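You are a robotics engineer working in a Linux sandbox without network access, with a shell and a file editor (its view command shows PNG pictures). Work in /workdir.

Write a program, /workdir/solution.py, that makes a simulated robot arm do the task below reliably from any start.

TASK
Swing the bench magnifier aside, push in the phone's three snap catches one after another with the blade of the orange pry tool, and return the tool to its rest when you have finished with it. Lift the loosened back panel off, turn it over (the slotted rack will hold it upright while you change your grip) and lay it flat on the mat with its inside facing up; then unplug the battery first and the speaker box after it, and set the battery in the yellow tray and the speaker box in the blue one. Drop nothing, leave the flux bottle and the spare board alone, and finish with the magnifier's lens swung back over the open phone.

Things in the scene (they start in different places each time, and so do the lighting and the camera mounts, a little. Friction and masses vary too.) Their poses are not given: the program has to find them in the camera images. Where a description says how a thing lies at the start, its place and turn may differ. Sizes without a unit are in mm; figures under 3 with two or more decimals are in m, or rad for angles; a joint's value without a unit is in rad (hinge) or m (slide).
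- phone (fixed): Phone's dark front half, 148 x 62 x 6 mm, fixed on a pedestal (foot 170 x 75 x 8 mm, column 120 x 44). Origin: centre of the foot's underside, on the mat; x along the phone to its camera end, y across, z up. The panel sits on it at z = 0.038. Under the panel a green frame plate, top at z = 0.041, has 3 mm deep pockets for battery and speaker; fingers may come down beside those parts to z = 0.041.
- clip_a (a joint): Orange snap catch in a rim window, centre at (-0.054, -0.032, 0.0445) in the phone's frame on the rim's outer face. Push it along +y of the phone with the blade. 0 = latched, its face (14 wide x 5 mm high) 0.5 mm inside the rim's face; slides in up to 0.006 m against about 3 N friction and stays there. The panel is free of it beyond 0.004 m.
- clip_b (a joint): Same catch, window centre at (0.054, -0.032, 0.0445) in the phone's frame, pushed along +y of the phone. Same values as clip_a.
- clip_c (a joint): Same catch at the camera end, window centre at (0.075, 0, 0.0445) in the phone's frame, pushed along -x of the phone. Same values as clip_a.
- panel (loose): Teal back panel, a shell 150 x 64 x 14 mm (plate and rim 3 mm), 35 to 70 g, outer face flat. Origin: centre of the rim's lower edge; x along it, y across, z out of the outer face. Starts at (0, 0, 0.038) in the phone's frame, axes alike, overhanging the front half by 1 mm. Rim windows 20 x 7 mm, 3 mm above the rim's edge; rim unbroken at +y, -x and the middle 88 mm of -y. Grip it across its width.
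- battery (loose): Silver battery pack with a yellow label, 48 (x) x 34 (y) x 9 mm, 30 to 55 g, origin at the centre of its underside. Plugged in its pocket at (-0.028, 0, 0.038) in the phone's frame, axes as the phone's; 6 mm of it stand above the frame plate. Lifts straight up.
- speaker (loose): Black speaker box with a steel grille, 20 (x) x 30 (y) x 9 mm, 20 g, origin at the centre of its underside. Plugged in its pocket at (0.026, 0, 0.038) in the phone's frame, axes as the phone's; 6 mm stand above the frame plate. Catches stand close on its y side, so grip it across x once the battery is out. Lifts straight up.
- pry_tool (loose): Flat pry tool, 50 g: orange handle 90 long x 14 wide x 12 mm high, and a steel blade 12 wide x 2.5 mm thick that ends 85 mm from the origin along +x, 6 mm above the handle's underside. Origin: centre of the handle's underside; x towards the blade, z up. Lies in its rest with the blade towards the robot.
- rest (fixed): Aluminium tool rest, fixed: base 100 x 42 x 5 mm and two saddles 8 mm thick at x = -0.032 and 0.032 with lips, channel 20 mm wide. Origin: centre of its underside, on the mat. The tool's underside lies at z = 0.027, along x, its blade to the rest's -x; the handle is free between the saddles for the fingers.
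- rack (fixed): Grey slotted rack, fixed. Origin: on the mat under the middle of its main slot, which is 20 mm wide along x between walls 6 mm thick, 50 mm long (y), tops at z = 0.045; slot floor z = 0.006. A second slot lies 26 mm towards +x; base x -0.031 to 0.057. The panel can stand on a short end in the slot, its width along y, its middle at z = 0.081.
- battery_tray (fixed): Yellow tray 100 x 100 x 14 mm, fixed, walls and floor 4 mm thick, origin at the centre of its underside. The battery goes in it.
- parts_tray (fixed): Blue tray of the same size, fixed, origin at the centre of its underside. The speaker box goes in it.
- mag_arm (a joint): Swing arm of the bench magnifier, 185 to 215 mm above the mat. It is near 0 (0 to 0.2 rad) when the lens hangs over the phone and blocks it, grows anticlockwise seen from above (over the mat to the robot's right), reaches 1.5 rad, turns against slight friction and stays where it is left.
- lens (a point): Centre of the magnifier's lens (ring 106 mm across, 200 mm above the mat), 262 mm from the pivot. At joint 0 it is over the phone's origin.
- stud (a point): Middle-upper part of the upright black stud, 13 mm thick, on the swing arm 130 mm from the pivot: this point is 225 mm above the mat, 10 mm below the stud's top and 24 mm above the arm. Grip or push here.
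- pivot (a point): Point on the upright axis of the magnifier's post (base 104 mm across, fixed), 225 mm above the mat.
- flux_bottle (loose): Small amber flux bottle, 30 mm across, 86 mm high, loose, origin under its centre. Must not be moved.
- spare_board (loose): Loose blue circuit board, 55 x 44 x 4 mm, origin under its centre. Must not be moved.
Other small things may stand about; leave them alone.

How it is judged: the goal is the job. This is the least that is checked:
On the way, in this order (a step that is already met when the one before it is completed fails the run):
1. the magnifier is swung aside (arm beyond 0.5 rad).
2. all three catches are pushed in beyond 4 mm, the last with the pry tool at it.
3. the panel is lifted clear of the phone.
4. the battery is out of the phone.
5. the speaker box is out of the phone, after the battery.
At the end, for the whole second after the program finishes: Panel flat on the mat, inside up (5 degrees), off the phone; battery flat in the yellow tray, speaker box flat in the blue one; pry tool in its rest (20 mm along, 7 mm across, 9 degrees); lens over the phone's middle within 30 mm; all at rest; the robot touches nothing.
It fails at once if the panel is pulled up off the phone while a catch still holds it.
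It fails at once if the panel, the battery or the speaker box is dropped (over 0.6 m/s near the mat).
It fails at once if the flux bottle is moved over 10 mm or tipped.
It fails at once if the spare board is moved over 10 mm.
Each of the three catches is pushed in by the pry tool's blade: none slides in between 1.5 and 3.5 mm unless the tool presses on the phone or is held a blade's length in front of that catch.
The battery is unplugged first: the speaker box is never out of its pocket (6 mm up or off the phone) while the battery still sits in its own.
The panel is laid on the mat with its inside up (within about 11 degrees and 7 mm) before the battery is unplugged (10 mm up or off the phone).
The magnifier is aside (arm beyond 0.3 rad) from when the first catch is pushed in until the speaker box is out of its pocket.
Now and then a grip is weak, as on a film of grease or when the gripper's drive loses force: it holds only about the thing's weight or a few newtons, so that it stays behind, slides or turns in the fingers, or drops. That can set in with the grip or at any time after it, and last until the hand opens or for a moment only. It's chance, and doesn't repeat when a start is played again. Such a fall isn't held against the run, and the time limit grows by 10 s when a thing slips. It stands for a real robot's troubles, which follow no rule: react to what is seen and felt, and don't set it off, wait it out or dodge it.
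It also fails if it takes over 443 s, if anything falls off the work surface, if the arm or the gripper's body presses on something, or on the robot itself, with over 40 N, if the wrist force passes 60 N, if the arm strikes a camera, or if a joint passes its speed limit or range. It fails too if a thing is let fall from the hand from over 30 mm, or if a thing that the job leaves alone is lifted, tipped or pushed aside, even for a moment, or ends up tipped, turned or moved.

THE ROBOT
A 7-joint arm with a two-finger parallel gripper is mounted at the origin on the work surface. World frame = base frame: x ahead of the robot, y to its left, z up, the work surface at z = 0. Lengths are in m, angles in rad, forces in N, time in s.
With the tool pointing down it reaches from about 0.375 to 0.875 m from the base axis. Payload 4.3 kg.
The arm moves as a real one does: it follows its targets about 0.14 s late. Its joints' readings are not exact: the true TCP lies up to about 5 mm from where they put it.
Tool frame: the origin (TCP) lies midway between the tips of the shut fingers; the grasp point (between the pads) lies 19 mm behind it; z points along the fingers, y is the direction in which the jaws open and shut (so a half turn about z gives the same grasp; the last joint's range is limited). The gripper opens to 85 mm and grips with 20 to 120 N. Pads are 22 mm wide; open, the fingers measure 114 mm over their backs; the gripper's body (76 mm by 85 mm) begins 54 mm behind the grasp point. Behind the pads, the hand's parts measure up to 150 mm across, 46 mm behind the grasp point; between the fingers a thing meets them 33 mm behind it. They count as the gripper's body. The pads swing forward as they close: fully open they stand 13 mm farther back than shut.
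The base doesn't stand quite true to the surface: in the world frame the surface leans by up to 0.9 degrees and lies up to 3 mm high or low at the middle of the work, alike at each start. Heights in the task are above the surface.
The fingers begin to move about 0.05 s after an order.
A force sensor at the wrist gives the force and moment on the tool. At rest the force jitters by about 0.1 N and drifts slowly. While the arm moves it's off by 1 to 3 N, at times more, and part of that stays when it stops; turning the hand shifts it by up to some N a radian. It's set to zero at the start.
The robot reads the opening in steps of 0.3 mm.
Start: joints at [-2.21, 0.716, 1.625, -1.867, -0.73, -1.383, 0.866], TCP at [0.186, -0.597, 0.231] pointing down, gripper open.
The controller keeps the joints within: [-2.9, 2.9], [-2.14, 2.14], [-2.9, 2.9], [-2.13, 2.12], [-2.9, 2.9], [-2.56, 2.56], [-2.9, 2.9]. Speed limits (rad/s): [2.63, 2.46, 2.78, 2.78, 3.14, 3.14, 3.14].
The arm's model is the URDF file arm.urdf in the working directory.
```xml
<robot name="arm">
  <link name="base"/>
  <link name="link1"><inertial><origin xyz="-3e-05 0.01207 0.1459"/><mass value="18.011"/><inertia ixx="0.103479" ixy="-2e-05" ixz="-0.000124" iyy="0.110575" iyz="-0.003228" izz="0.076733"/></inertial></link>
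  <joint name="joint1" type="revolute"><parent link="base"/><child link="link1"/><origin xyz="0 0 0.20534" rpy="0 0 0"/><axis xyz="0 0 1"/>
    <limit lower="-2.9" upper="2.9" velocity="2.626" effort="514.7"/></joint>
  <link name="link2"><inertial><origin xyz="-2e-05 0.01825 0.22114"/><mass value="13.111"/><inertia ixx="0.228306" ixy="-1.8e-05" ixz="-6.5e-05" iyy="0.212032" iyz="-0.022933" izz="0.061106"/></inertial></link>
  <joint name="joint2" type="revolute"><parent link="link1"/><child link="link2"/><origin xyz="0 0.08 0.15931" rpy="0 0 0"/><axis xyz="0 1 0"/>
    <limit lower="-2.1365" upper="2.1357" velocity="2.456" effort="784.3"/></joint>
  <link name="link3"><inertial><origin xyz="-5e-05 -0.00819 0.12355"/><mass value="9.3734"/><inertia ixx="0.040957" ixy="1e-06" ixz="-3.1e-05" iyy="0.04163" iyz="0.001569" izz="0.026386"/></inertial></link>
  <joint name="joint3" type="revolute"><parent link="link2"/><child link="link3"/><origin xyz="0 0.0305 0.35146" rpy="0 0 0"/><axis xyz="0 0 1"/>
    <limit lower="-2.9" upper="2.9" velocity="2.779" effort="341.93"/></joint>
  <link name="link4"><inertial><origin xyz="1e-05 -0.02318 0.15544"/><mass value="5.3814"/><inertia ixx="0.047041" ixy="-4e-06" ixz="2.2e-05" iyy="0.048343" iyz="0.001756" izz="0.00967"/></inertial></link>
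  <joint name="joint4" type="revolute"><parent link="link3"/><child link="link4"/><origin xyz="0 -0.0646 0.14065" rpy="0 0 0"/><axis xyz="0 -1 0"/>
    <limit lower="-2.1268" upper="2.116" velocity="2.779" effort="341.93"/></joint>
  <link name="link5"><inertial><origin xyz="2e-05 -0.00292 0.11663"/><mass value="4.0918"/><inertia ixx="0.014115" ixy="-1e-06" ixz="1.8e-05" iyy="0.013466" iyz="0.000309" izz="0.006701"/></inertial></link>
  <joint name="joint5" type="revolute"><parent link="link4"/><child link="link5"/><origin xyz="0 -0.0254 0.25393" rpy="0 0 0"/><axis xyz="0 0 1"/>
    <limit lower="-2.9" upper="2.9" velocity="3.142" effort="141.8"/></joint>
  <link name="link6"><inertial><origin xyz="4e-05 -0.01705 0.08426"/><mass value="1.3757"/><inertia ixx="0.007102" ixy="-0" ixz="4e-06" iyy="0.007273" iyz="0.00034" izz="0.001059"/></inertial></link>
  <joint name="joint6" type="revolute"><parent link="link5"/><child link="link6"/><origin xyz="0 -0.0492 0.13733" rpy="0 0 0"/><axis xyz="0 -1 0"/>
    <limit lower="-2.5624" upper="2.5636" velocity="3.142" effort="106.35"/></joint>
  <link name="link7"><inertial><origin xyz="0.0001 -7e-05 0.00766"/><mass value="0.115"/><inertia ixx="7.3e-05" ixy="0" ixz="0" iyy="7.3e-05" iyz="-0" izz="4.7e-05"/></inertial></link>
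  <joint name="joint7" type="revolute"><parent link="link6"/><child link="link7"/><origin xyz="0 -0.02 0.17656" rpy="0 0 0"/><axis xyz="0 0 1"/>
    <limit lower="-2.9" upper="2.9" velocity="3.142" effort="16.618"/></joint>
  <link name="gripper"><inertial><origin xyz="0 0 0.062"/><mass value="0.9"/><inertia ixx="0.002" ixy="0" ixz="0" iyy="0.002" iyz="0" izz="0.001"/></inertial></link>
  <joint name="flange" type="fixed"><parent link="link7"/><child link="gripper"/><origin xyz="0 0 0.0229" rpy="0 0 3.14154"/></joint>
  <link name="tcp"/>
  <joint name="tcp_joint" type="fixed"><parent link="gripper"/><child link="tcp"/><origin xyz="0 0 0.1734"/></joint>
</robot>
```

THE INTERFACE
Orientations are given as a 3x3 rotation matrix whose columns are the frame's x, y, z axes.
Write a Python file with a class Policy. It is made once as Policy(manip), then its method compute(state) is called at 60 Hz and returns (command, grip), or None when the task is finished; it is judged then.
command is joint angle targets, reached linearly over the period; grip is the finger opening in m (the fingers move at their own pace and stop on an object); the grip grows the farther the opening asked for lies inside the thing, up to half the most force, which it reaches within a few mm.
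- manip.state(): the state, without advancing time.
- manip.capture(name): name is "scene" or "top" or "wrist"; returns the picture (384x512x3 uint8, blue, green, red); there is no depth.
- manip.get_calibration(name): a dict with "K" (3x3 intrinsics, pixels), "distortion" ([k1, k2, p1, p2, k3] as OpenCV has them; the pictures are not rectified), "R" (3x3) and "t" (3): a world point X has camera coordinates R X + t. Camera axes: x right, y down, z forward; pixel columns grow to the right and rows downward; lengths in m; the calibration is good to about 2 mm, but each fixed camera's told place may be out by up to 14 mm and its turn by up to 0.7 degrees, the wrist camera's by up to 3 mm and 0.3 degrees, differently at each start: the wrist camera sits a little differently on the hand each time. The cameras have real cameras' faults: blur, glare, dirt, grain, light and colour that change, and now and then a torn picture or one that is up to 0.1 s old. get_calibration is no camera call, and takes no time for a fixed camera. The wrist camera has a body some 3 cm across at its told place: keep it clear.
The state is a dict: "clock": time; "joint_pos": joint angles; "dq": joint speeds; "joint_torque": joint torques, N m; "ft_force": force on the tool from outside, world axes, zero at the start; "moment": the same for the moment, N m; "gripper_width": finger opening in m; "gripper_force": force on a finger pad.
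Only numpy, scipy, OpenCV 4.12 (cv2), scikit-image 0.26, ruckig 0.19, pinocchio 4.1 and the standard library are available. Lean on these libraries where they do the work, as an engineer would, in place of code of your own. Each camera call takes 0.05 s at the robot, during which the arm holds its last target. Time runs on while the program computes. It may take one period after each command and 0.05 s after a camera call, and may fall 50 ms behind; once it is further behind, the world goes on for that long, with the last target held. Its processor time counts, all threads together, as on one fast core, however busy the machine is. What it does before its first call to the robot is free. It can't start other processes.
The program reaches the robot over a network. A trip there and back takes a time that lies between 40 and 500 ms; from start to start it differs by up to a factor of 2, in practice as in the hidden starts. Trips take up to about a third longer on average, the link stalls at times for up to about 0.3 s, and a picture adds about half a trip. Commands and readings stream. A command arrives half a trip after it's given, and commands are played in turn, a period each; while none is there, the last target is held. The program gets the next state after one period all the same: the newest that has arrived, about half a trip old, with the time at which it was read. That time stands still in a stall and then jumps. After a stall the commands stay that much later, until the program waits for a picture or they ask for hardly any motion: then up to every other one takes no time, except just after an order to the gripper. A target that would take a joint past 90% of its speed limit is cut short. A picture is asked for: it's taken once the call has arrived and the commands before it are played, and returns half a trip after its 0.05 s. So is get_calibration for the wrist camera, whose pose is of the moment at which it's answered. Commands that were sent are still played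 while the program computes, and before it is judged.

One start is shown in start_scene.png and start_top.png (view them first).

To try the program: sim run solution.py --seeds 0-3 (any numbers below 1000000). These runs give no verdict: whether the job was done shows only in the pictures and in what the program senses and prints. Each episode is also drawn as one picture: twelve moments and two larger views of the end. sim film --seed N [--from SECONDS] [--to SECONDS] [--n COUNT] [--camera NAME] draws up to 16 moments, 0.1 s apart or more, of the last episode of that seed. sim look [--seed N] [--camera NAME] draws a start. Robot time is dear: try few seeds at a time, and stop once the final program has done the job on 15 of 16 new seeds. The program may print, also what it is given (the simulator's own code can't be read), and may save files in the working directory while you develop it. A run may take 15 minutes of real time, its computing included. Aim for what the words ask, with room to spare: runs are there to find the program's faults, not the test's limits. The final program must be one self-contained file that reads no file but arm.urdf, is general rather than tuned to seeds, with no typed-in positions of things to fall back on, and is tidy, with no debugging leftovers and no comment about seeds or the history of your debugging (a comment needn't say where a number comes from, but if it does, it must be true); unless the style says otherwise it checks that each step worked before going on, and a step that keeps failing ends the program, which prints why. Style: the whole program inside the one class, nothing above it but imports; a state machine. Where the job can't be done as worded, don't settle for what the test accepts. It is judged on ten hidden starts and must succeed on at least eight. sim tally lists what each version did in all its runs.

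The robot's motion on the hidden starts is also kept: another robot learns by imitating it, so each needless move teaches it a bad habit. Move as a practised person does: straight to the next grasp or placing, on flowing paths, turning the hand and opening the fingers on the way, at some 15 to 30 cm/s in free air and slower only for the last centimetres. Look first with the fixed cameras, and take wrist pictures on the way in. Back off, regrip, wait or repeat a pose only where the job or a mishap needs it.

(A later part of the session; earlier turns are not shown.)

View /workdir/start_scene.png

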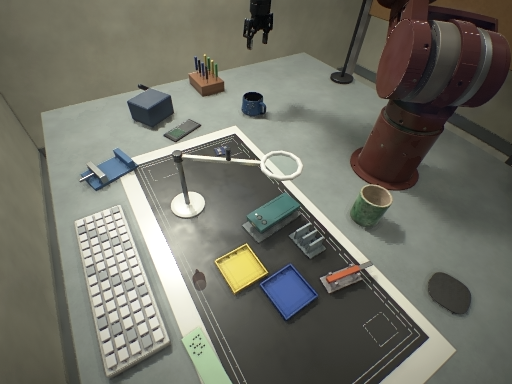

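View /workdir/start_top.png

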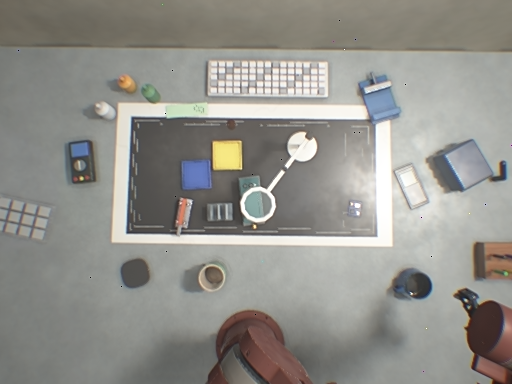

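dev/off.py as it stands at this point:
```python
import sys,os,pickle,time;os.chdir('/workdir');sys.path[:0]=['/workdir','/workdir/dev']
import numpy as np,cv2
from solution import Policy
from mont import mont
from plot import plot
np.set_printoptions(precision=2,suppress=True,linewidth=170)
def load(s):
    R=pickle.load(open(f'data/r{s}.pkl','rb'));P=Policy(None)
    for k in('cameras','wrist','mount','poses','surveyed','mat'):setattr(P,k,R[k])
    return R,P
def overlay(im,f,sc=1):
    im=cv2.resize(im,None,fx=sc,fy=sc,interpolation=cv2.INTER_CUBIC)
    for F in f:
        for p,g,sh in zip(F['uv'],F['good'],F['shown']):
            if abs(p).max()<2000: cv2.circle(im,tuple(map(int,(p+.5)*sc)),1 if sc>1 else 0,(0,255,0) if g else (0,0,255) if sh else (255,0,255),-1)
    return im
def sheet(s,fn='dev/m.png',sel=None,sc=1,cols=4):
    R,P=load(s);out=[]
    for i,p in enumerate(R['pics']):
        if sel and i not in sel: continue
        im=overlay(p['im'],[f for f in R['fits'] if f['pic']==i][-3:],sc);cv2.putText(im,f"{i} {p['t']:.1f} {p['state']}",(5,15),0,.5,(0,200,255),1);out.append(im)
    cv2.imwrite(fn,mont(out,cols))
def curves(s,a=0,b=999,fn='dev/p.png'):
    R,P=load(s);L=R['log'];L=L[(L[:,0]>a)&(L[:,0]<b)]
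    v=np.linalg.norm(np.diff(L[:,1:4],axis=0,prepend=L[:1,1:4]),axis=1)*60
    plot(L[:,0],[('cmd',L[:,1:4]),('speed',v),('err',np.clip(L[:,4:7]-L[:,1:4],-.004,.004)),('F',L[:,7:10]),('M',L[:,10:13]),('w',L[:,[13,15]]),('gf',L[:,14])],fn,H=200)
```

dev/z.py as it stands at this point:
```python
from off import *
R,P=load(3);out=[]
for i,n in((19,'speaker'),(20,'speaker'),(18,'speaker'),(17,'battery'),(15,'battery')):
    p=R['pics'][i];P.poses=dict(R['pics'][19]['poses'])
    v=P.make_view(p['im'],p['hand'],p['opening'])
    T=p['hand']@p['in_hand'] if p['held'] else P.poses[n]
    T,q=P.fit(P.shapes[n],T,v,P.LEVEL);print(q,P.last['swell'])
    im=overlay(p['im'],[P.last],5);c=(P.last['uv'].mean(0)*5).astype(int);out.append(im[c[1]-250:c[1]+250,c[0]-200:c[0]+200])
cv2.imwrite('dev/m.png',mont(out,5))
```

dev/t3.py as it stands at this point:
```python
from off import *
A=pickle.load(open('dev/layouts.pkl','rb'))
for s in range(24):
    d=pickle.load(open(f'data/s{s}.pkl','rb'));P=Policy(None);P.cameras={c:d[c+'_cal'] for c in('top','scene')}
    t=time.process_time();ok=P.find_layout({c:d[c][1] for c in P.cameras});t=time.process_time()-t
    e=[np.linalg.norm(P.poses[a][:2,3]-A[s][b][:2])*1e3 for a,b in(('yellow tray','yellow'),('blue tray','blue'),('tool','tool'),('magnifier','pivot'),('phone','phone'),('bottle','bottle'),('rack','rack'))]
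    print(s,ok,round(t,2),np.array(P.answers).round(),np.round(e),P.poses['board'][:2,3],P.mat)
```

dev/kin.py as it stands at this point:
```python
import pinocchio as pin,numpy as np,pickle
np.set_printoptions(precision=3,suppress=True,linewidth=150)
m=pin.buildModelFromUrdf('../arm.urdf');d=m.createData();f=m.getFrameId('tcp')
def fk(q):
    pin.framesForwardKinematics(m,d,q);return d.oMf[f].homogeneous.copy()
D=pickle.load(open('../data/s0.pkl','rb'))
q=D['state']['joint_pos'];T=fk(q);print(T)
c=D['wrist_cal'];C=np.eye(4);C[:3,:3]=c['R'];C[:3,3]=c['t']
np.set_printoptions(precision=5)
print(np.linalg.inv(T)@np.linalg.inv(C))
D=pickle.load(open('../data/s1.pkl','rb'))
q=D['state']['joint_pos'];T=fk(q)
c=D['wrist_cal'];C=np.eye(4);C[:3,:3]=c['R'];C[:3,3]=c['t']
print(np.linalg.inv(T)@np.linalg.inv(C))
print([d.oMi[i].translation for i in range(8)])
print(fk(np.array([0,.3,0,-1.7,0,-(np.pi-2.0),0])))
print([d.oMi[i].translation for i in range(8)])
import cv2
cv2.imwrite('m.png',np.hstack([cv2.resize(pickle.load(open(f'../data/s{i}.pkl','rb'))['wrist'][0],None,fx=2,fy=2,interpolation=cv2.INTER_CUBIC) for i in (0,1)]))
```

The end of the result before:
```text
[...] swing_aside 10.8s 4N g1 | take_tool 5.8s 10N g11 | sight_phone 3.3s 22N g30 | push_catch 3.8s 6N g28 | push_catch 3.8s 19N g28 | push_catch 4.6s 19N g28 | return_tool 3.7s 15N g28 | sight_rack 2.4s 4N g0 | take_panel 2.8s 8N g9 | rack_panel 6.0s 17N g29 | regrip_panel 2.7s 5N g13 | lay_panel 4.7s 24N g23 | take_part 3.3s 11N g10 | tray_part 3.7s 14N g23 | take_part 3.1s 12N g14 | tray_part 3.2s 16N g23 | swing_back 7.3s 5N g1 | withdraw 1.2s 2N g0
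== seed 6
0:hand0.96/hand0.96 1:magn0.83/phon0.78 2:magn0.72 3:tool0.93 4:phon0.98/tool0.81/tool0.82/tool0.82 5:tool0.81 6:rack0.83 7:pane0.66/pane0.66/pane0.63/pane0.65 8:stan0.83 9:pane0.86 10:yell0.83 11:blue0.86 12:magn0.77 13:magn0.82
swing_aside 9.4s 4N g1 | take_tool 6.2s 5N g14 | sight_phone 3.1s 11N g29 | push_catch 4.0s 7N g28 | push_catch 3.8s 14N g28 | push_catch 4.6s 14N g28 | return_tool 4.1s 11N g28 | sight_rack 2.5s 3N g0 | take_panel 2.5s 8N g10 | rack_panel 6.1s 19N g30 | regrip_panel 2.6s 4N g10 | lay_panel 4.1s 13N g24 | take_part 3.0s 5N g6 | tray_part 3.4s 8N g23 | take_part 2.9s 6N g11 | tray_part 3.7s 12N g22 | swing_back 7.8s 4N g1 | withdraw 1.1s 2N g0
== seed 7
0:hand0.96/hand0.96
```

```bash
cd /workdir; sim film --seed 7 --from 27.5 --to 30.4 --n 12 --camera scene; sim film --seed 7 --from 27.5 --to 30.4 --n 12 --camera wrist
```

View /workdir/pics/film_46_7.png

```text
picture: /workdir/pics/part_0_7.png
picture: /workdir/pics/part_1_7.png
```

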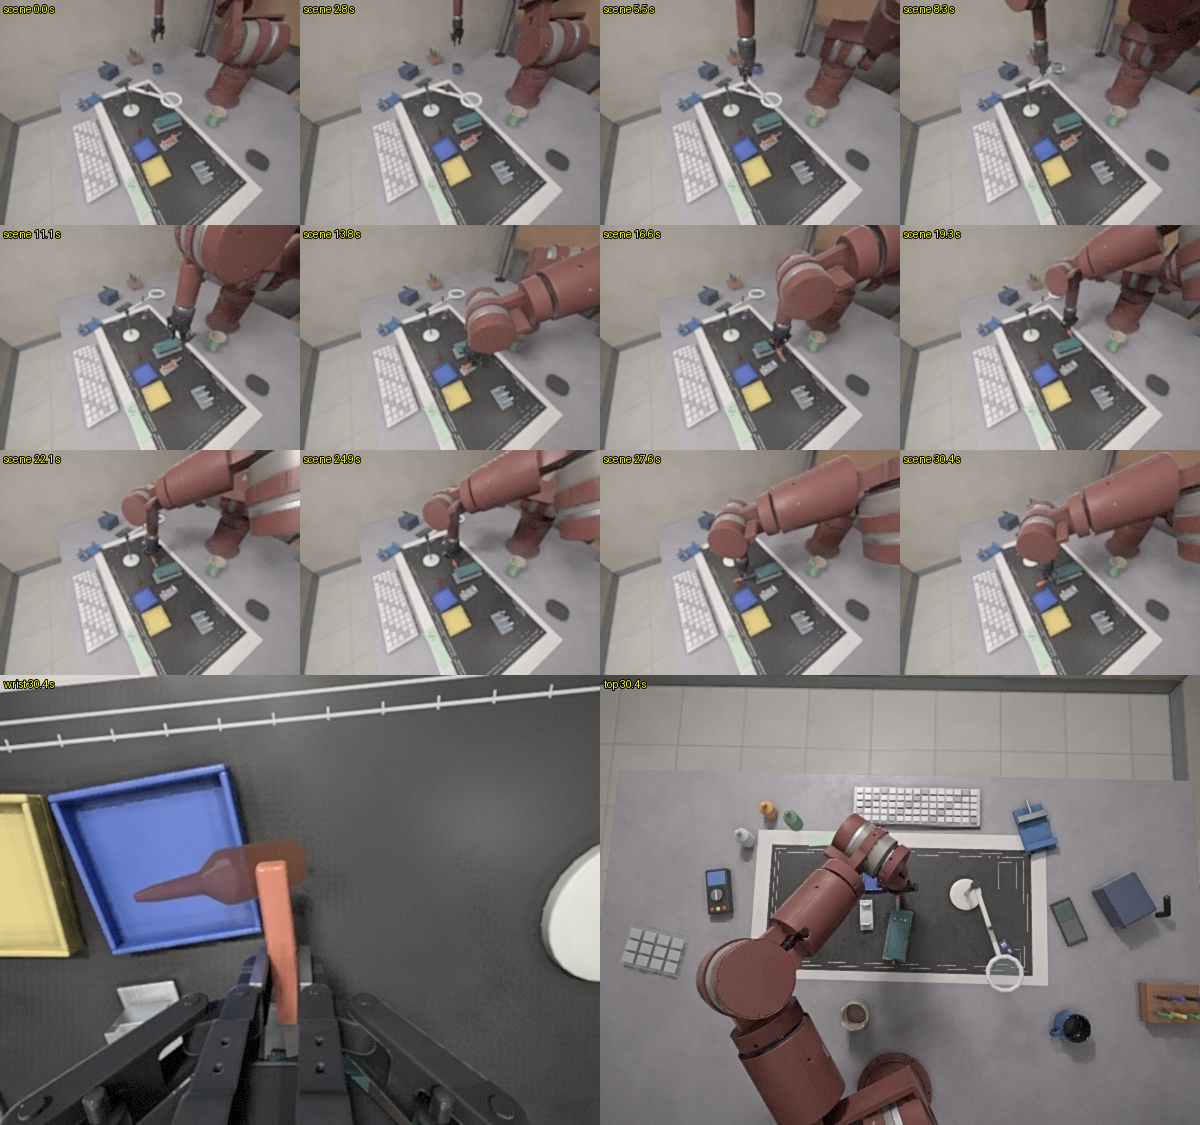

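View /workdir/pics/part_1_7.png

```bash
cd /workdir/dev; python -c "
from off import *
R,P=load(7)
for k,v in R['surveyed'].items():print(k,v[:2,3]*1e3,round(np.degrees(P.yaw(v))))
cv2.imwrite('dev/m.png',np.hstack([cv2.resize(im,None,fx=2,fy=2) for n,im in R['fixed']]))"
```

View /workdir/dev/m.png

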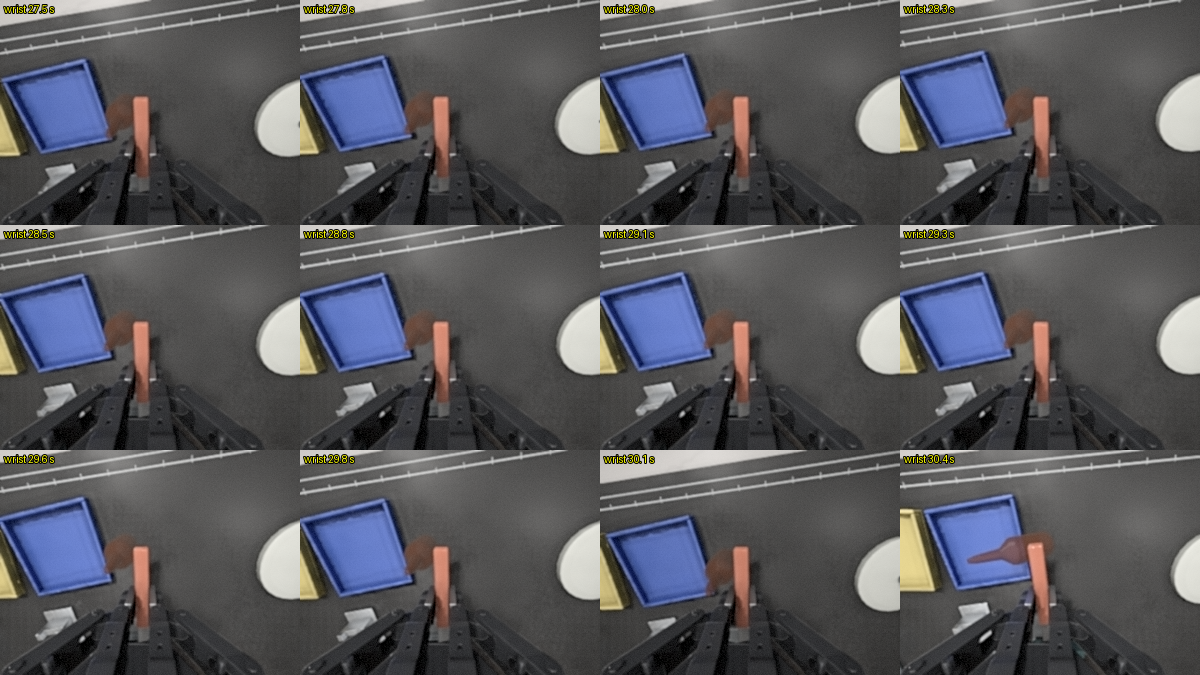

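```text
yellow tray [688.   195.01] -10
blue tray [682.  75.] 10
tool [553. 111.] -175
magnifier [ 628. -216.] 126
phone [484.   0.] -10
bottle [664. -18.] 0
board [ 436. -354.] 0
rack [511.   309.01] 81
rest [553. 111.] -175
```

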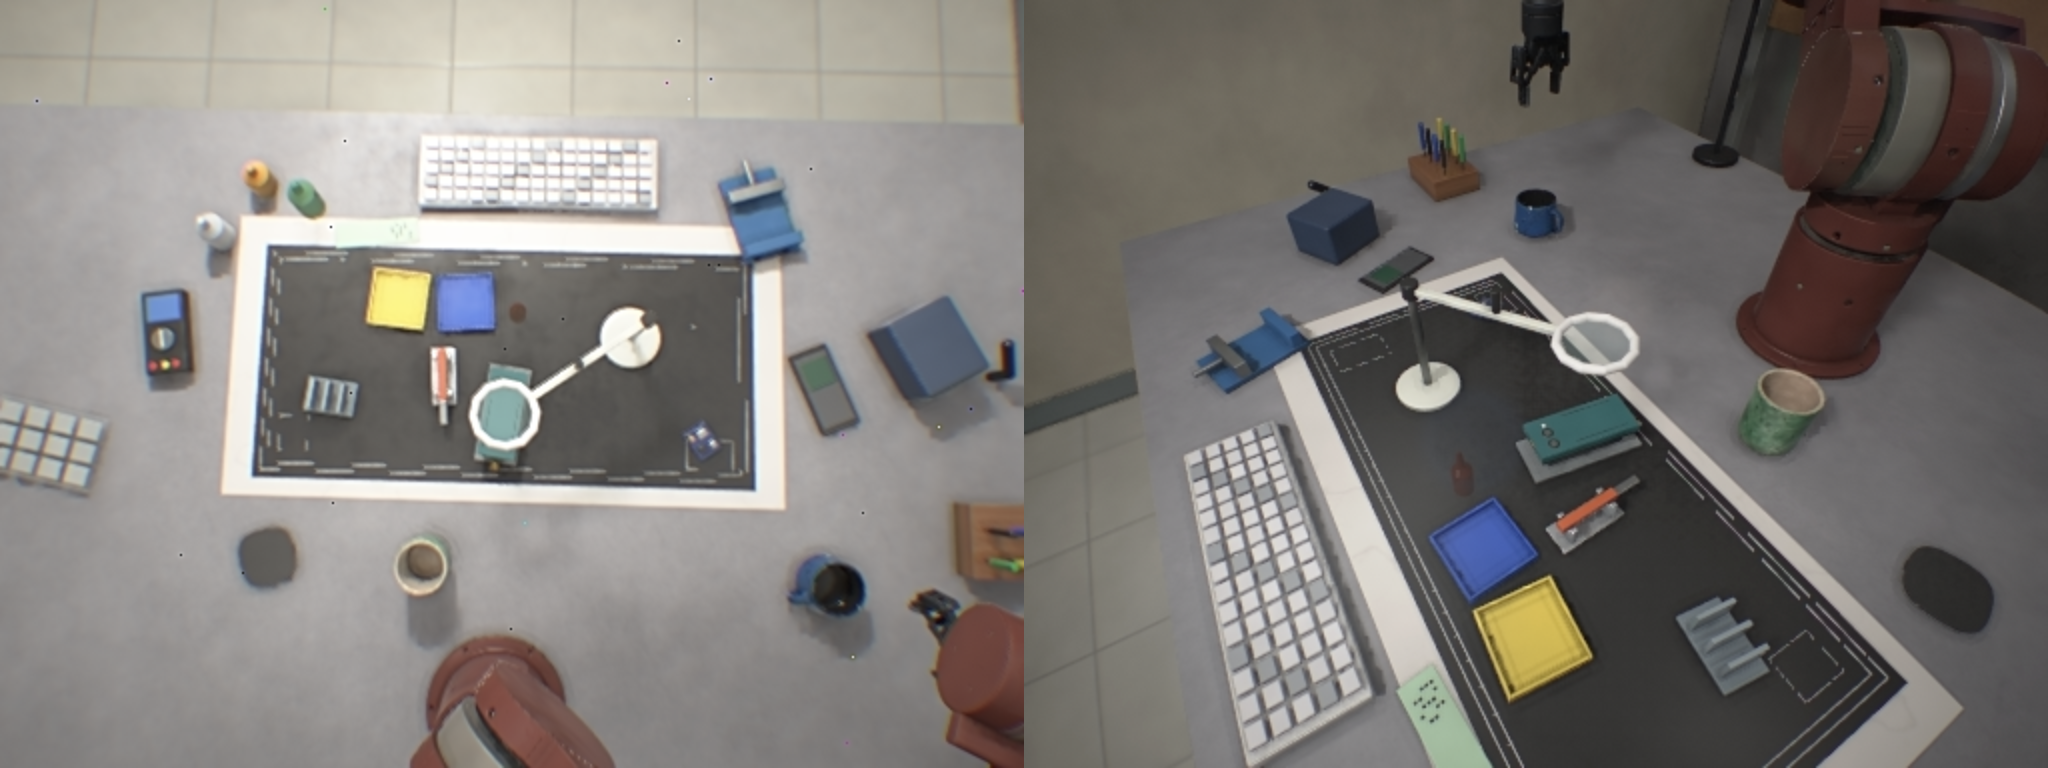

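```bash
cd /workdir/dev; cat > t6.py <<'E'
from off import *
R,P=load(3)
rows=[];Ls=[]
for s in list(range(24))+list(range(100,148)):
    if s<100:
        d=pickle.load(open(f'data/s{s}.pkl','rb'))
        if s==0: print(type(d),d.keys() if hasattr(d,'keys') else len(d))
        break
print(open('dev/t3.py').read())
L=pickle.load(open('dev/layouts.pkl','rb'));print(type(L),len(L))
E
python t6.py; ls ../data/l | wc -l
```

```text
<class 'dict'> dict_keys(['state', 'top', 'top_cal', 'scene', 'scene_cal', 'wrist', 'wrist_cal'])
from off import *
A=pickle.load(open('dev/layouts.pkl','rb'))
for s in range(24):
    d=pickle.load(open(f'data/s{s}.pkl','rb'));P=Policy(None);P.cameras={c:d[c+'_cal'] for c in('top','scene')}
    t=time.process_time();ok=P.find_layout({c:d[c][1] for c in P.cameras});t=time.process_time()-t
    e=[np.linalg.norm(P.poses[a][:2,3]-A[s][b][:2])*1e3 for a,b in(('yellow tray','yellow'),('blue tray','blue'),('tool','tool'),('magnifier','pivot'),('phone','phone'),('bottle','bottle'),('rack','rack'))]
    print(s,ok,round(t,2),np.array(P.answers).round(),np.round(e),P.poses['board'][:2,3],P.mat)

<class 'dict'> 24
96
```

```bash
cd /workdir/dev; cat > t6.py <<'E'
from off import *
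out={};ims=[]
d0=pickle.load(open('data/s0.pkl','rb'));cal={}
for c in('top','scene'):
    C=[pickle.load(open(f'data/s{s}.pkl','rb'))[c+'_cal'] for s in range(24)]
    from scipy.spatial.transform import Rotation
    cal[c]={k:np.mean([x[k] for x in C],0) for k in C[0]};cal[c]['R']=Rotation.from_matrix([x['R'] for x in C]).mean().as_matrix()
    print(c,np.std([-x['R'].T@x['t'] for x in C],0)*1e3)
for s in list(range(24))+list(range(100,148)):
    P=Policy(None)
    if s<100:
        d=pickle.load(open(f'data/s{s}.pkl','rb'));P.cameras={c:d[c+'_cal'] for c in('top','scene')};pic={c:d[c][1] for c in P.cameras}
    else:
        P.cameras=cal;pic={c:cv2.resize(cv2.imread(f'data/l/{c}_{s}.png'),(512,384),interpolation=cv2.INTER_AREA) for c in cal}
    ok=P.find_layout(pic);p=P.poses;out[s]=dict(poses=p,mat=P.mat,cameras=P.cameras)
    rel=lambda a,b:(np.linalg.inv(p[a])@p[b])[:2,3]*1e3
    D=lambda a,b:int(np.linalg.norm(rel(a,b)))
    print(s,ok,round(min(P.answers)),'bottle in phone',rel('phone','bottle').round(),'tool',rel('tool','bottle').round(),'rack',rel('rack','bottle').round(),'trays',D('yellow tray','bottle'),D('blue tray','bottle'),'| pivot',rel('phone','magnifier').round(),'rack',rel('phone','rack').round(),'tool',rel('phone','tool').round())
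    im=pic['top'].copy()
    for k,T in p.items():
        u=P.project(P.cameras['top'],P.apply(T,[[0,0,0],[.03,0,0]])).astype(int);cv2.line(im,tuple(u[0]),tuple(u[1]),(0,0,255),1);cv2.putText(im,k[:3],tuple(u[0]),0,.35,(0,255,0))
    if s>=100: ims.append(im[100:280,100:420])
pickle.dump(out,open('dev/L72.pkl','wb'));cv2.imwrite('dev/m.png',mont(ims,6))
E
python t6.py
```

View /workdir/dev/m.png

```text
top [14.21 11.54 10.05]
scene [11.01 12.54 14.  ]
0 True 11 bottle in phone [188. 156.] tool [-260.   59.] rack [-124. -274.] trays 334 105 | pivot [ 176. -192.] rack [-106.  220.] tool [-76. 122.]
1 True 13 bottle in phone [210. 137.] tool [-132.   59.] rack [-258. -186.] trays 190 295 | pivot [ 181. -184.] rack [  3. 377.] tool [106. 237.]
2 True 9 bottle in phone [100. 356.] tool [-114.    7.] rack [187. -44.] trays 189 125 | pivot [ 178. -179.] rack [ 37. 175.] tool [-14. 353.]
3 True 14 bottle in phone [252. 162.] tool [-313.   43.] rack [  28. -152.] trays 129 252 | pivot [ 166. -204.] rack [ 99. 139.] tool [-27. 310.]
4 True 9 bottle in phone [108.  80.] tool [-235.  238.] rack [ -91. -196.] trays 129 224 | pivot [ 161. -203.] rack [-104.  125.] tool [-147.  297.]
5 True 13 bottle in phone [218.  25.] tool [-195.  171.] rack [-337. -232.] trays 335 118 | pivot [ 168. -199.] rack [-89. 296.] tool [-15. 140.]
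6 True 9 bottle in phone [233. 261.] tool [-238.  138.] rack [ 130. -283.] trays 90 137 | pivot [ 176. -192.] rack [-58. 151.] tool [  8. 419.]
7 True 7 bottle in phone [180.  14.] tool [-99. 138.] rack [-299. -202.] trays 214 94 | pivot [ 179. -188.] rack [-27. 309.] tool [ 49. 121.]
8 True 8 bottle in phone [159. 256.] tool [-240.   81.] rack [  83. -236.] trays 285 113 | pivot [ 235. -119.] rack [-57. 129.] tool [-93. 228.]
9 True 13 bottle in phone [222.  83.] tool [-171.  189.] rack [-354. -207.] trays 317 119 | pivot [ 165. -203.] rack [-15. 417.] tool [ 51. 271.]
10 True 14 bottle in phone [144. 205.] tool [-115.  -58.] rack [-263. -148.] trays 182 109 | pivot [ 169. -196.] rack [-60. 428.] tool [ 34. 137.]
11 True 7 bottle in phone [122. 243.] tool [-217.   99.] rack [ 101. -200.] trays 118 99 | pivot [ 190. -180.] rack [-54. 105.] tool [-115.  220.]
12 True 5 bottle in phone [240.  55.] tool [-135.  300.] rack [-100. -219.] trays 110 218 | pivot [ 171. -192.] rack [ 30. 173.] tool [ 55. 327.]
13 True 11 bottle in phone [158. 174.] tool [-224.   57.] rack [-162. -267.] trays 102 262 | pivot [ 182. -187.] rack [-152.  208.] tool [-69. 131.]
14 True 13 bottle in phone [255. 184.] tool [-247.  106.] rack [ 116. -255.] trays 154 180 | pivot [ 173. -192.] rack [-20. 128.] tool [ 59. 367.]
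15 True 9 bottle in phone [169. 319.] tool [-265.  -32.] rack [ -63. -120.] trays 253 134 | pivot [ 173. -183.] rack [ 38. 355.] tool [-86. 241.]
16 True 6 bottle in phone [234. 246.] tool [-165.  282.] rack [  96. -105.] trays 252 224 | pivot [ 171. -196.] rack [115. 170.] tool [ 23. 496.]
17 True 13 bottle in phone [202. 268.] tool [-240.   57.] rack [-182. -210.] trays 251 109 | pivot [ 179. -189.] rack [-31. 419.] tool [-42. 304.]
18 True 10 bottle in phone [178. -14.] tool [-117.  285.] rack [-437.  -99.] trays 419 165 | pivot [ 176. -183.] rack [-159.  280.] tool [ -9. 231.]
19 True 9 bottle in phone [166. 237.] tool [-222.   96.] rack [  54. -204.] trays 153 317 | pivot [ 180. -185.] rack [-31. 162.] tool [-73. 272.]
20 True 12 bottle in phone [323. 125.] tool [-266.  166.] rack [-276. -245.] trays 197 95 | pivot [  88. -233.] rack [135. 442.] tool [ 90. 334.]
21 True 10 bottle in phone [ 48. 213.] tool [-147.  261.] rack [ 93. -32.] trays 100 112 | pivot [ 167. -202.] rack [ -1. 128.] tool [-142.  444.]
22 True 10 bottle in phone [241. 169.] tool [-141.  132.] rack [  20. -269.] trays 244 162 | pivot [ 167. -195.] rack [-29. 186.] tool [ 88. 287.]
23 True 12 bottle in phone [150. 401.] tool [-186. -195.] rack [ -94. -292.] trays 148 207 | pivot [ 182. -181.] rack [-149.  336.] tool [ 21. 164.]
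100 True 8 bottle in phone [130. 126.] tool [-222.  207.] rack [ -95. -237.] trays 121 219 | pivot [ 175. -179.] rack [-125.  139.] tool [-125.  292.]
101 True 7 bottle in phone [ 59. 261.] tool [-206.   -4.] rack [ -18. -170.] trays 256 153 | pivot [257.  20.] rack [-66. 144.] tool [-56.  90.]
102 True 10 bottle in phone [164. 186.] tool [-252.  114.] rack [510. 185.] trays 156 123 | pivot [ 176. -192.] rack [  33. -340.] tool [-97. 278.]
103 True 12 bottle in phone [227. -28.] tool [-171.  208.] rack [-107. -302.] trays 412 118 | pivot [ 173. -195.] rack [-25. 172.] tool [137. 226.]
104 True 9 bottle in phone [213. 123.] tool [-212.  157.] rack [ 432. -102.] trays 247 134 | pivot [ 166. -199.] rack [ 119. -311.] tool [-33. 220.]
105 True 4 bottle in phone [ 284. -105.] tool [-192.  299.] rack [338. -21.] trays 234 120 | pivot [  70. -262.] rack [  38. -337.] tool [360. 242.]
106 True 11 bottle in phone [264.  99.] tool [-227.  317.] rack [ -26. -216.] trays 214 114 | pivot [ 189. -201.] rack [ 72. 201.] tool [-15. 372.]
107 True 8 bottle in phone [ 77. 231.] tool [-76. -58.] rack [-126.   -4.] trays 159 99 | pivot [ 176. -187.] rack [ 91. 356.] tool [ -8. 187.]
108 True 7 bottle in phone [158. 174.] tool [-231.   78.] rack [  79. -202.] trays 254 106 | pivot [ 183. -175.] rack [-50. 113.] tool [-83. 211.]
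109 True 6 bottle in phone [233. 156.] tool [-241.  142.] rack [-219. -260.] trays 126 156 | pivot [ 172. -178.] rack [-96. 239.] tool [-28. 254.]
110 True 9 bottle in phone [153. -10.] tool [-140.  392.] rack [-106. -154.] trays 108 282 | pivot [ 153. -209.] rack [ 29. 130.] tool [ 12. 381.]
111 True 5 bottle in phone [126. 246.] tool [-90. -28.] rack [409.  70.] trays 115 128 | pivot [ 186. -164.] rack [ -83. -113.] tool [ 34. 226.]
112 True 9 bottle in phone [169. 282.] tool [-267.   12.] rack [ -72. -286.] trays 211 111 | pivot [ 184. -182.] rack [-123.  329.] tool [-86. 202.]
113 True 6 bottle in phone [237. 160.] tool [-243.   42.] rack [-124. -251.] trays 117 132 | pivot [ 164. -189.] rack [ 24. 341.] tool [ -2. 223.]
114 True 5 bottle in phone [-29. 457.] tool [ 38. -42.] rack [296.  76.] trays 288 210 | pivot [ 174. -181.] rack [-59. 153.] tool [ -4. 407.]
115 True 7 bottle in phone [224.  43.] tool [-243.  116.] rack [-377. -202.] trays 312 114 | pivot [ 182. -178.] rack [-47. 374.] tool [ 35. 234.]
116 True 3 bottle in phone [218.  81.] tool [-165.  132.] rack [   0. -140.] trays 129 281 | pivot [ 178. -194.] rack [ 96. 151.] tool [ 92. 252.]
117 True 9 bottle in phone [ 78. 139.] tool [-140.    3.] rack [-116. -183.] trays 272 135 | pivot [ 176. -192.] rack [-66. 301.] tool [-60. 166.]
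118 True 10 bottle in phone [230. 232.] tool [-292.   52.] rack [  28. -242.] trays 120 286 | pivot [ 171. -192.] rack [ -7. 176.] tool [-62. 284.]
119 True 6 bottle in phone [180. 224.] tool [-300.   28.] rack [-194. -215.] trays 117 148 | pivot [ 159. -194.] rack [-97. 309.] tool [-104.  122.]
120 True 7 bottle in phone [158. 149.] tool [-205.  185.] rack [ -41. -106.] trays 306 155 | pivot [ 176. -193.] rack [ 49. 182.] tool [-63. 316.]
121 True 7 bottle in phone [256. 203.] tool [-184.  -65.] rack [472. -28.] trays 236 108 | pivot [ 184. -174.] rack [ 195. -266.] tool [ 63. 171.]
122 True 9 bottle in phone [168. 225.] tool [-130.  -35.] rack [291. 121.] trays 157 255 | pivot [ 189. -189.] rack [100. -83.] tool [ 35. 201.]
123 True 7 bottle in phone [ 65. 127.] tool [-55.   2.] rack [492.  17.] trays 119 199 | pivot [ 146. -227.] rack [  13. -363.] tool [ 10. 120.]
124 True 7 bottle in phone [149.  13.] tool [-216.  179.] rack [173.  20.] trays 120 248 | pivot [ 162. -205.] rack [  45. -127.] tool [-51. 210.]
125 True 5 bottle in phone [145. 144.] tool [-99. 319.] rack [  -0. -170.] trays 111 226 | pivot [ 169. -180.] rack [-25. 142.] tool [-57. 410.]
126 True 12 bottle in phone [164. -41.] tool [-123.  182.] rack [-323. -148.] trays 111 223 | pivot [ 138. -216.] rack [117. 312.] tool [ 93. 167.]
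127 True 5 bottle in phone [255. 106.] tool [-239.   18.] rack [452. 156.] trays 176 108 | pivot [ 166. -193.] rack [  69. -335.] tool [ 22. 165.]
128 True 5 bottle in phone [188. 152.] tool [-123.  111.] rack [-145. -165.] trays 282 198 | pivot [ 176. -189.] rack [ -7. 252.] tool [ 56. 252.]
129 True 5 bottle in phone [278.  85.] tool [-126.  -54.] rack [-263. -262.] trays 237 170 | pivot [ 116. -220.] rack [ 99. 411.] tool [141.  90.]
130 True 11 bottle in phone [227. 195.] tool [-224.  161.] rack [ -52. -195.] trays 227 127 | pivot [ 185. -183.] rack [ 25. 198.] tool [-21. 314.]
131 True 10 bottle in phone [225. 143.] tool [-238.   66.] rack [-233. -203.] trays 268 146 | pivot [ 173. -193.] rack [-28. 320.] tool [-22. 146.]
132 True 8 bottle in phone [237. 272.] tool [-158.  -23.] rack [ 121. -126.] trays 127 149 | pivot [ 176. -193.] rack [ 87. 183.] tool [ 79. 291.]
133 True 6 bottle in phone [198.  55.] tool [-147.  111.] rack [-328.  -97.] trays 103 208 | pivot [ 163. -198.] rack [ 78. 376.] tool [ 33. 139.]
134 True 5 bottle in phone [243. 253.] tool [-208.  -66.] rack [ 676. -223.] trays 151 174 | pivot [ 160. -199.] rack [-127. -355.] tool [ 30. 205.]
135 True 9 bottle in phone [263.  73.] tool [-195.  102.] rack [  61. -303.] trays 314 132 | pivot [ 148. -207.] rack [-40. 136.] tool [115. 236.]
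136 True 8 bottle in phone [200. 156.] tool [-243.  273.] rack [ -79. -296.] trays 117 169 | pivot [ 181. -174.] rack [-104.  193.] tool [-66. 407.]
137 True 11 bottle in phone [156. 194.] tool [-114.  -19.] rack [-173.  -90.] trays 91 182 | pivot [ 169. -199.] rack [ 90. 378.] tool [ 47. 156.]
138 True 9 bottle in phone [221. 130.] tool [-141.  126.] rack [-206. -251.] trays 162 272 | pivot [ 166. -193.] rack [ 46. 404.] tool [132. 297.]
139 True 9 bottle in phone [ 71. 221.] tool [-169.  149.] rack [  50. -107.] trays 99 135 | pivot [ 174. -186.] rack [-30. 160.] tool [-145.  284.]
140 True 11 bottle in phone [209. 154.] tool [-212.  126.] rack [-255. -199.] trays 102 231 | pivot [ 168. -199.] rack [-65. 326.] tool [-28. 220.]
141 True 10 bottle in phone [-130.  132.] tool [72.  3.] rack [-122.   76.] trays 305 263 | pivot [ 160. -200.] rack [-113.  276.] tool [-60. 148.]
142 True 8 bottle in phone [280.  25.] tool [-193.  102.] rack [-116. -312.] trays 346 118 | pivot [ 136. -219.] rack [ 58. 274.] tool [ 97. 144.]
143 True 5 bottle in phone [ 237. -127.] tool [-153.  258.] rack [ 106. -123.] trays 150 442 | pivot [ 154. -213.] rack [ 79. -87.] tool [131. 154.]
144 True 10 bottle in phone [160. 235.] tool [-60. 297.] rack [-159. -215.] trays 96 173 | pivot [ 171. -195.] rack [-95. 315.] tool [  1. 494.]
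145 True 9 bottle in phone [217. 185.] tool [-188.  -56.] rack [ -96. -293.] trays 213 126 | pivot [ 164. -187.] rack [-86. 244.] tool [ 35. 113.]
146 True 12 bottle in phone [250. 172.] tool [-178.  287.] rack [ -89. -329.] trays 197 121 | pivot [ 180. -195.] rack [-88. 215.] tool [-15. 381.]
147 True 11 bottle in phone [169.  95.] tool [-214.   99.] rack [   5. -102.] trays 169 286 | pivot [ 142. -214.] rack [ 69. 113.] tool [-45. 194.]
```

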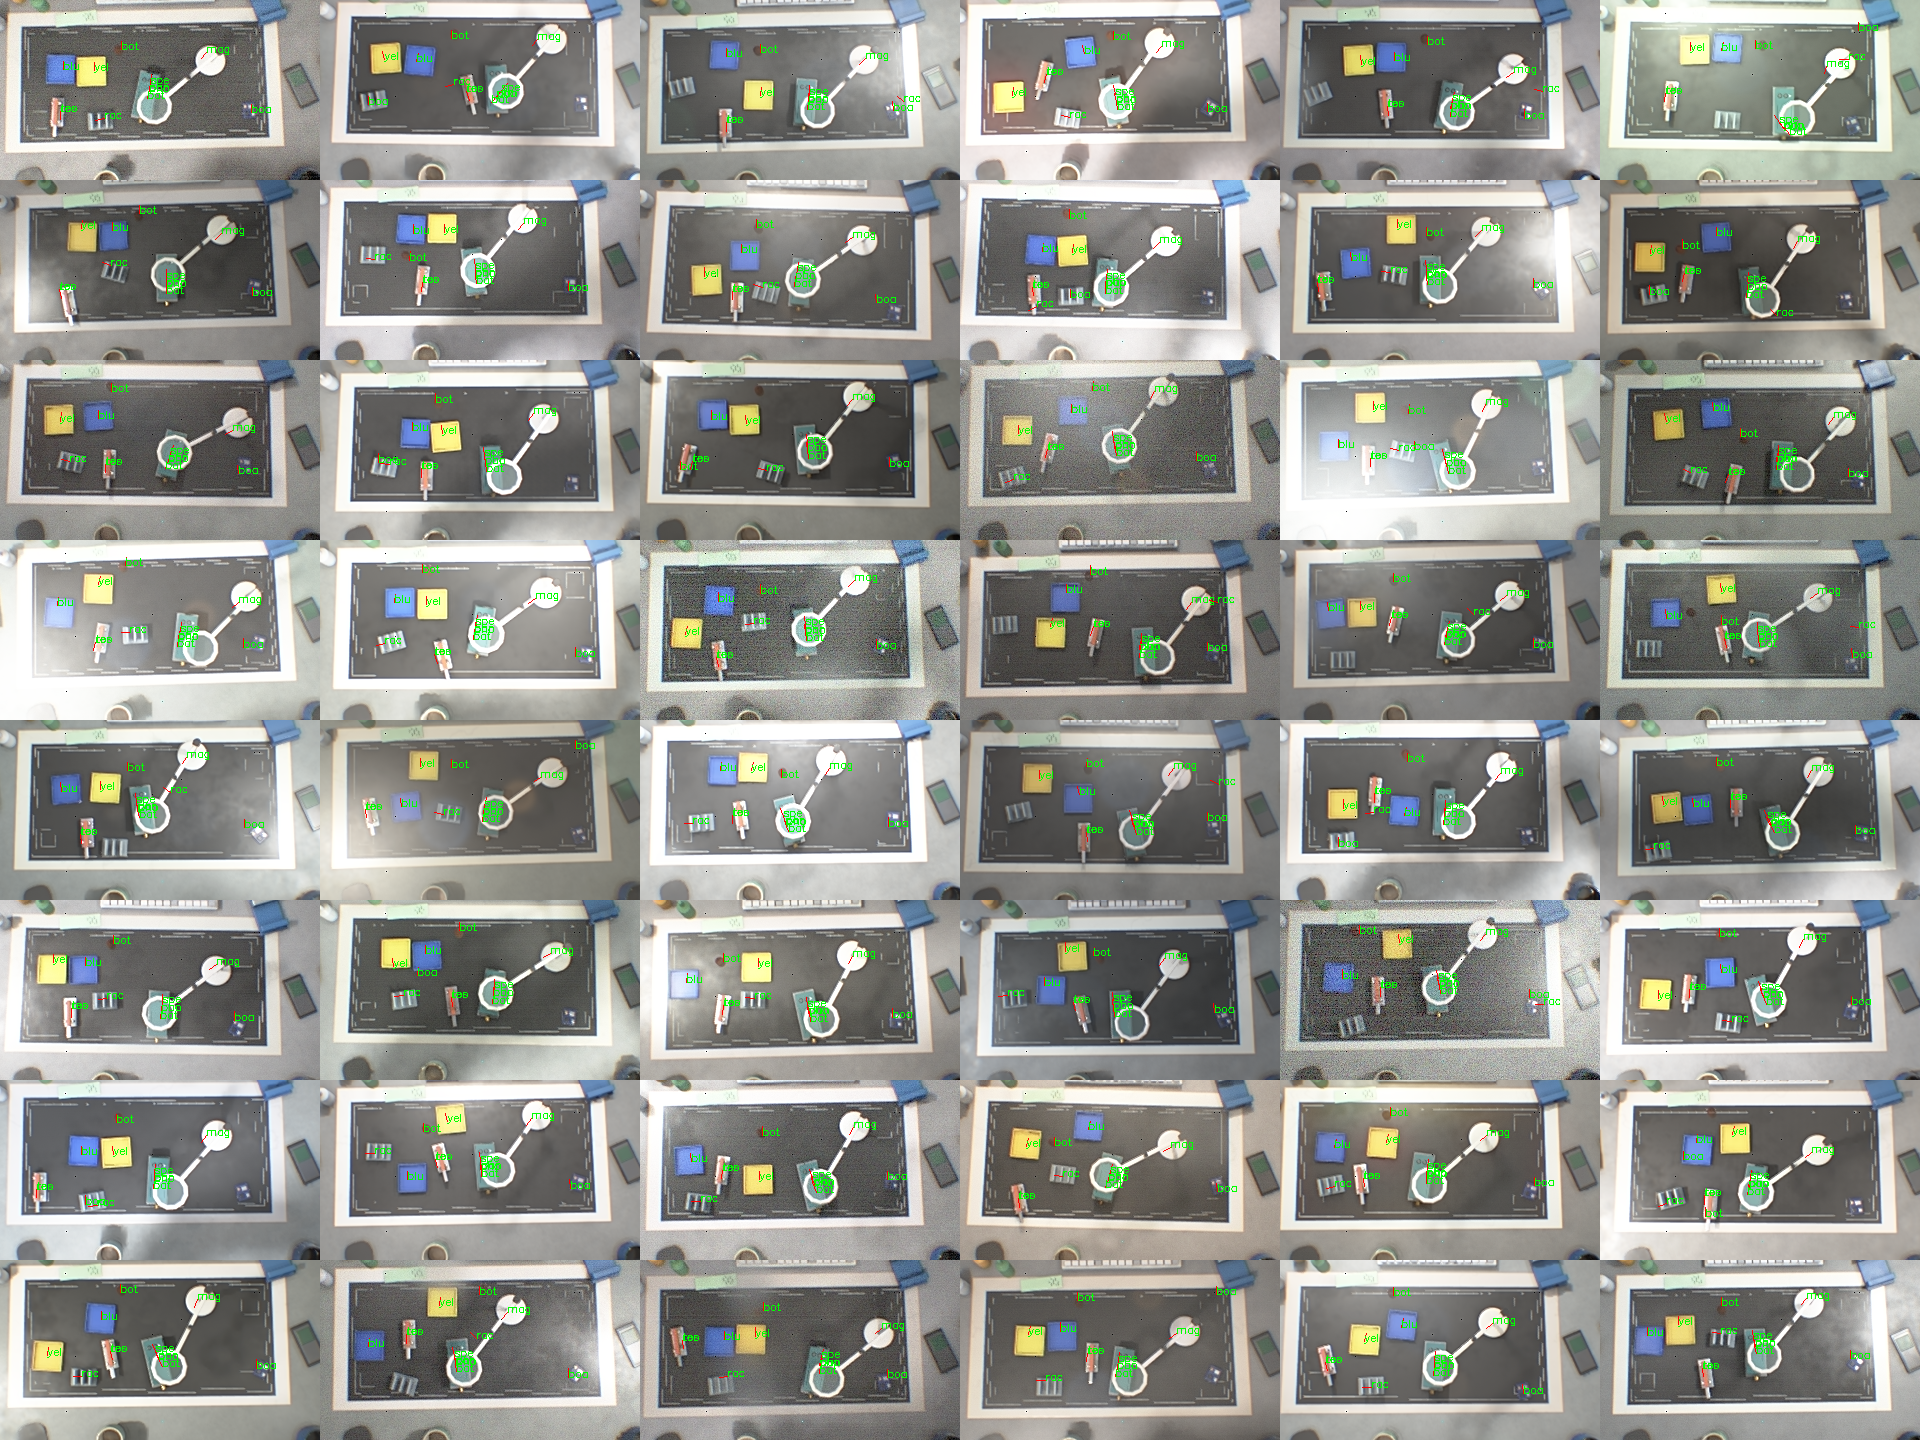

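```bash
cd /workdir/dev; cat cap.py; tail -5 cap.log; cat > z.py <<'E'
from off import *
ims=[]
for s in range(7):
    R,P=load(s);print('seed',s)
    shape=[(P.drum(15,0,52),P.ORANGE)]
    for i,p in enumerate(R['pics']):
        T=(R['pics'][i+1] if i+1<len(R['pics']) else p)['poses']['bottle'];v=P.make_view(p['im'],p['hand'],p['opening'])
        u=P.project(v,P.apply(T,[0,0,.03]))
        if not(15<u[0]<497 and 15<u[1]<369) or v['open'][int(u[1]),int(u[0])]==0: continue
        F,q=P.fit(shape,P.sweep(shape,v,[T],np.eye(3)[:2],0.014)[0],v,P.LEVEL)
        print('  ',i,round(q,2),F[:2,3]*1e3,(F-T)[:2,3]*1e3)
        if q>.6 and i>2:
            for z in (.052,.06,.07,.086):
                P.last['uv']=np.vstack([P.last['uv'],P.project(v,P.apply(F,[[0,0,z]]))]);P.last['good']=np.r_[P.last['good'],False];P.last['shown']=np.r_[P.last['shown'],False]
            im=np.pad(overlay(p['im'],[P.last],2),((150,150),(150,150),(0,0)));c=(u*2).astype(int);ims.append(im[c[1]:c[1]+300,c[0]:c[0]+300])
cv2.imwrite('dev/m.png',mont(ims[:24],6))
E
python z.py
```

View /workdir/dev/m.png

```text
import numpy as np, pickle, hashlib
class Policy:
    def __init__(s,m):
        s.m=m
    def compute(s,st):
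        m=s.m
        d={'state':st}
        for c in('top','scene'):
            d[c]=[m.capture(c) for _ in range(2)]
            d[c+'_cal']=m.get_calibration(c)
        h=hashlib.md5(np.array(d['top_cal']['t']).tobytes()).hexdigest()[:6]
        pickle.dump(d,open(f'/workdir/data/start_{h}.pkl','wb'))
        print('ID',h)
        return None
seed 23: ran (3.94 s)
  peaks (forces smoothed over 0.04 s; joint_speed as a share of its limit): {'wrist_N': 0.05, 'joint_speed': 0.0}
  printed:
    ID 4b1721
22 run
seed 0
   1 0.69 [707.88  92.19] [-6.18 -7.02]
   4 0.67 [713.47  99.31] [1.77 5.02]
   7 0.84 [714.54  90.84] [ 2.97 -2.68]
   9 0.47 [709.97  93.31] [-1.6  -0.21]
   11 0.54 [710.57  93.77] [-0.3 -0.6]
   13 0.61 [710.56  97.45] [-0.3   2.95]
seed 1
   1 0.76 [669.87  65.71] [ 4.06 -0.03]
   4 0.89 [674.41  66.23] [7.6  3.89]
   7 0.7 [673.49  57.06] [ 6.37 -5.36]
   8 0.6 [673.67  59.6 ] [ 6.55 -2.82]
   13 0.72 [671.36  59.02] [ 3.1  -5.29]
seed 2
   1 0.0 [674.69 227.31] [2. 6.]
   3 0.51 [673.98 219.75] [ 3.48 -2.08]
   5 0.49 [674.78 219.96] [ 4.21 -1.45]
seed 3
   1 0.7 [721.63 110.96] [ -3.28 -10.37]
   7 0.49 [718.39 115.4 ] [-6.4  -3.37]
   8 0.48 [724.28 118.26] [-0.51 -0.52]
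   9 0.41 [725.28 125.74] [0.49 6.96]
   10 0.83 [722.59 115.47] [-1.81 -3.24]
   13 0.32 [723.06 113.42] [-1.33 -5.69]
seed 4
   1 0.67 [664.78 129.76] [ 1.61 -9.77]
   4 0.63 [668.35 135.02] [4.38 0.84]
   7 0.68 [670.43 132.61] [ 6.82 -0.62]
   8 0.71 [670.53 130.77] [ 6.92 -2.47]
   10 0.77 [665.23 132.44] [ 3.24 -1.33]
seed 5
   1 0.56 [746.86   2.13] [-3.37 -9.44]
   7 0.66 [755.84  -3.47] [  4.91 -10.38]
   13 0.5 [748.67   3.39] [-1.59 -3.54]
seed 6
   1 0.61 [723.42 147.48] [ 5.3  -1.11]
   10 0.57 [723.8  144.75] [ 2.01 -0.59]
   13 0.56 [725.24 144.42] [ 3.22 -1.49]
```

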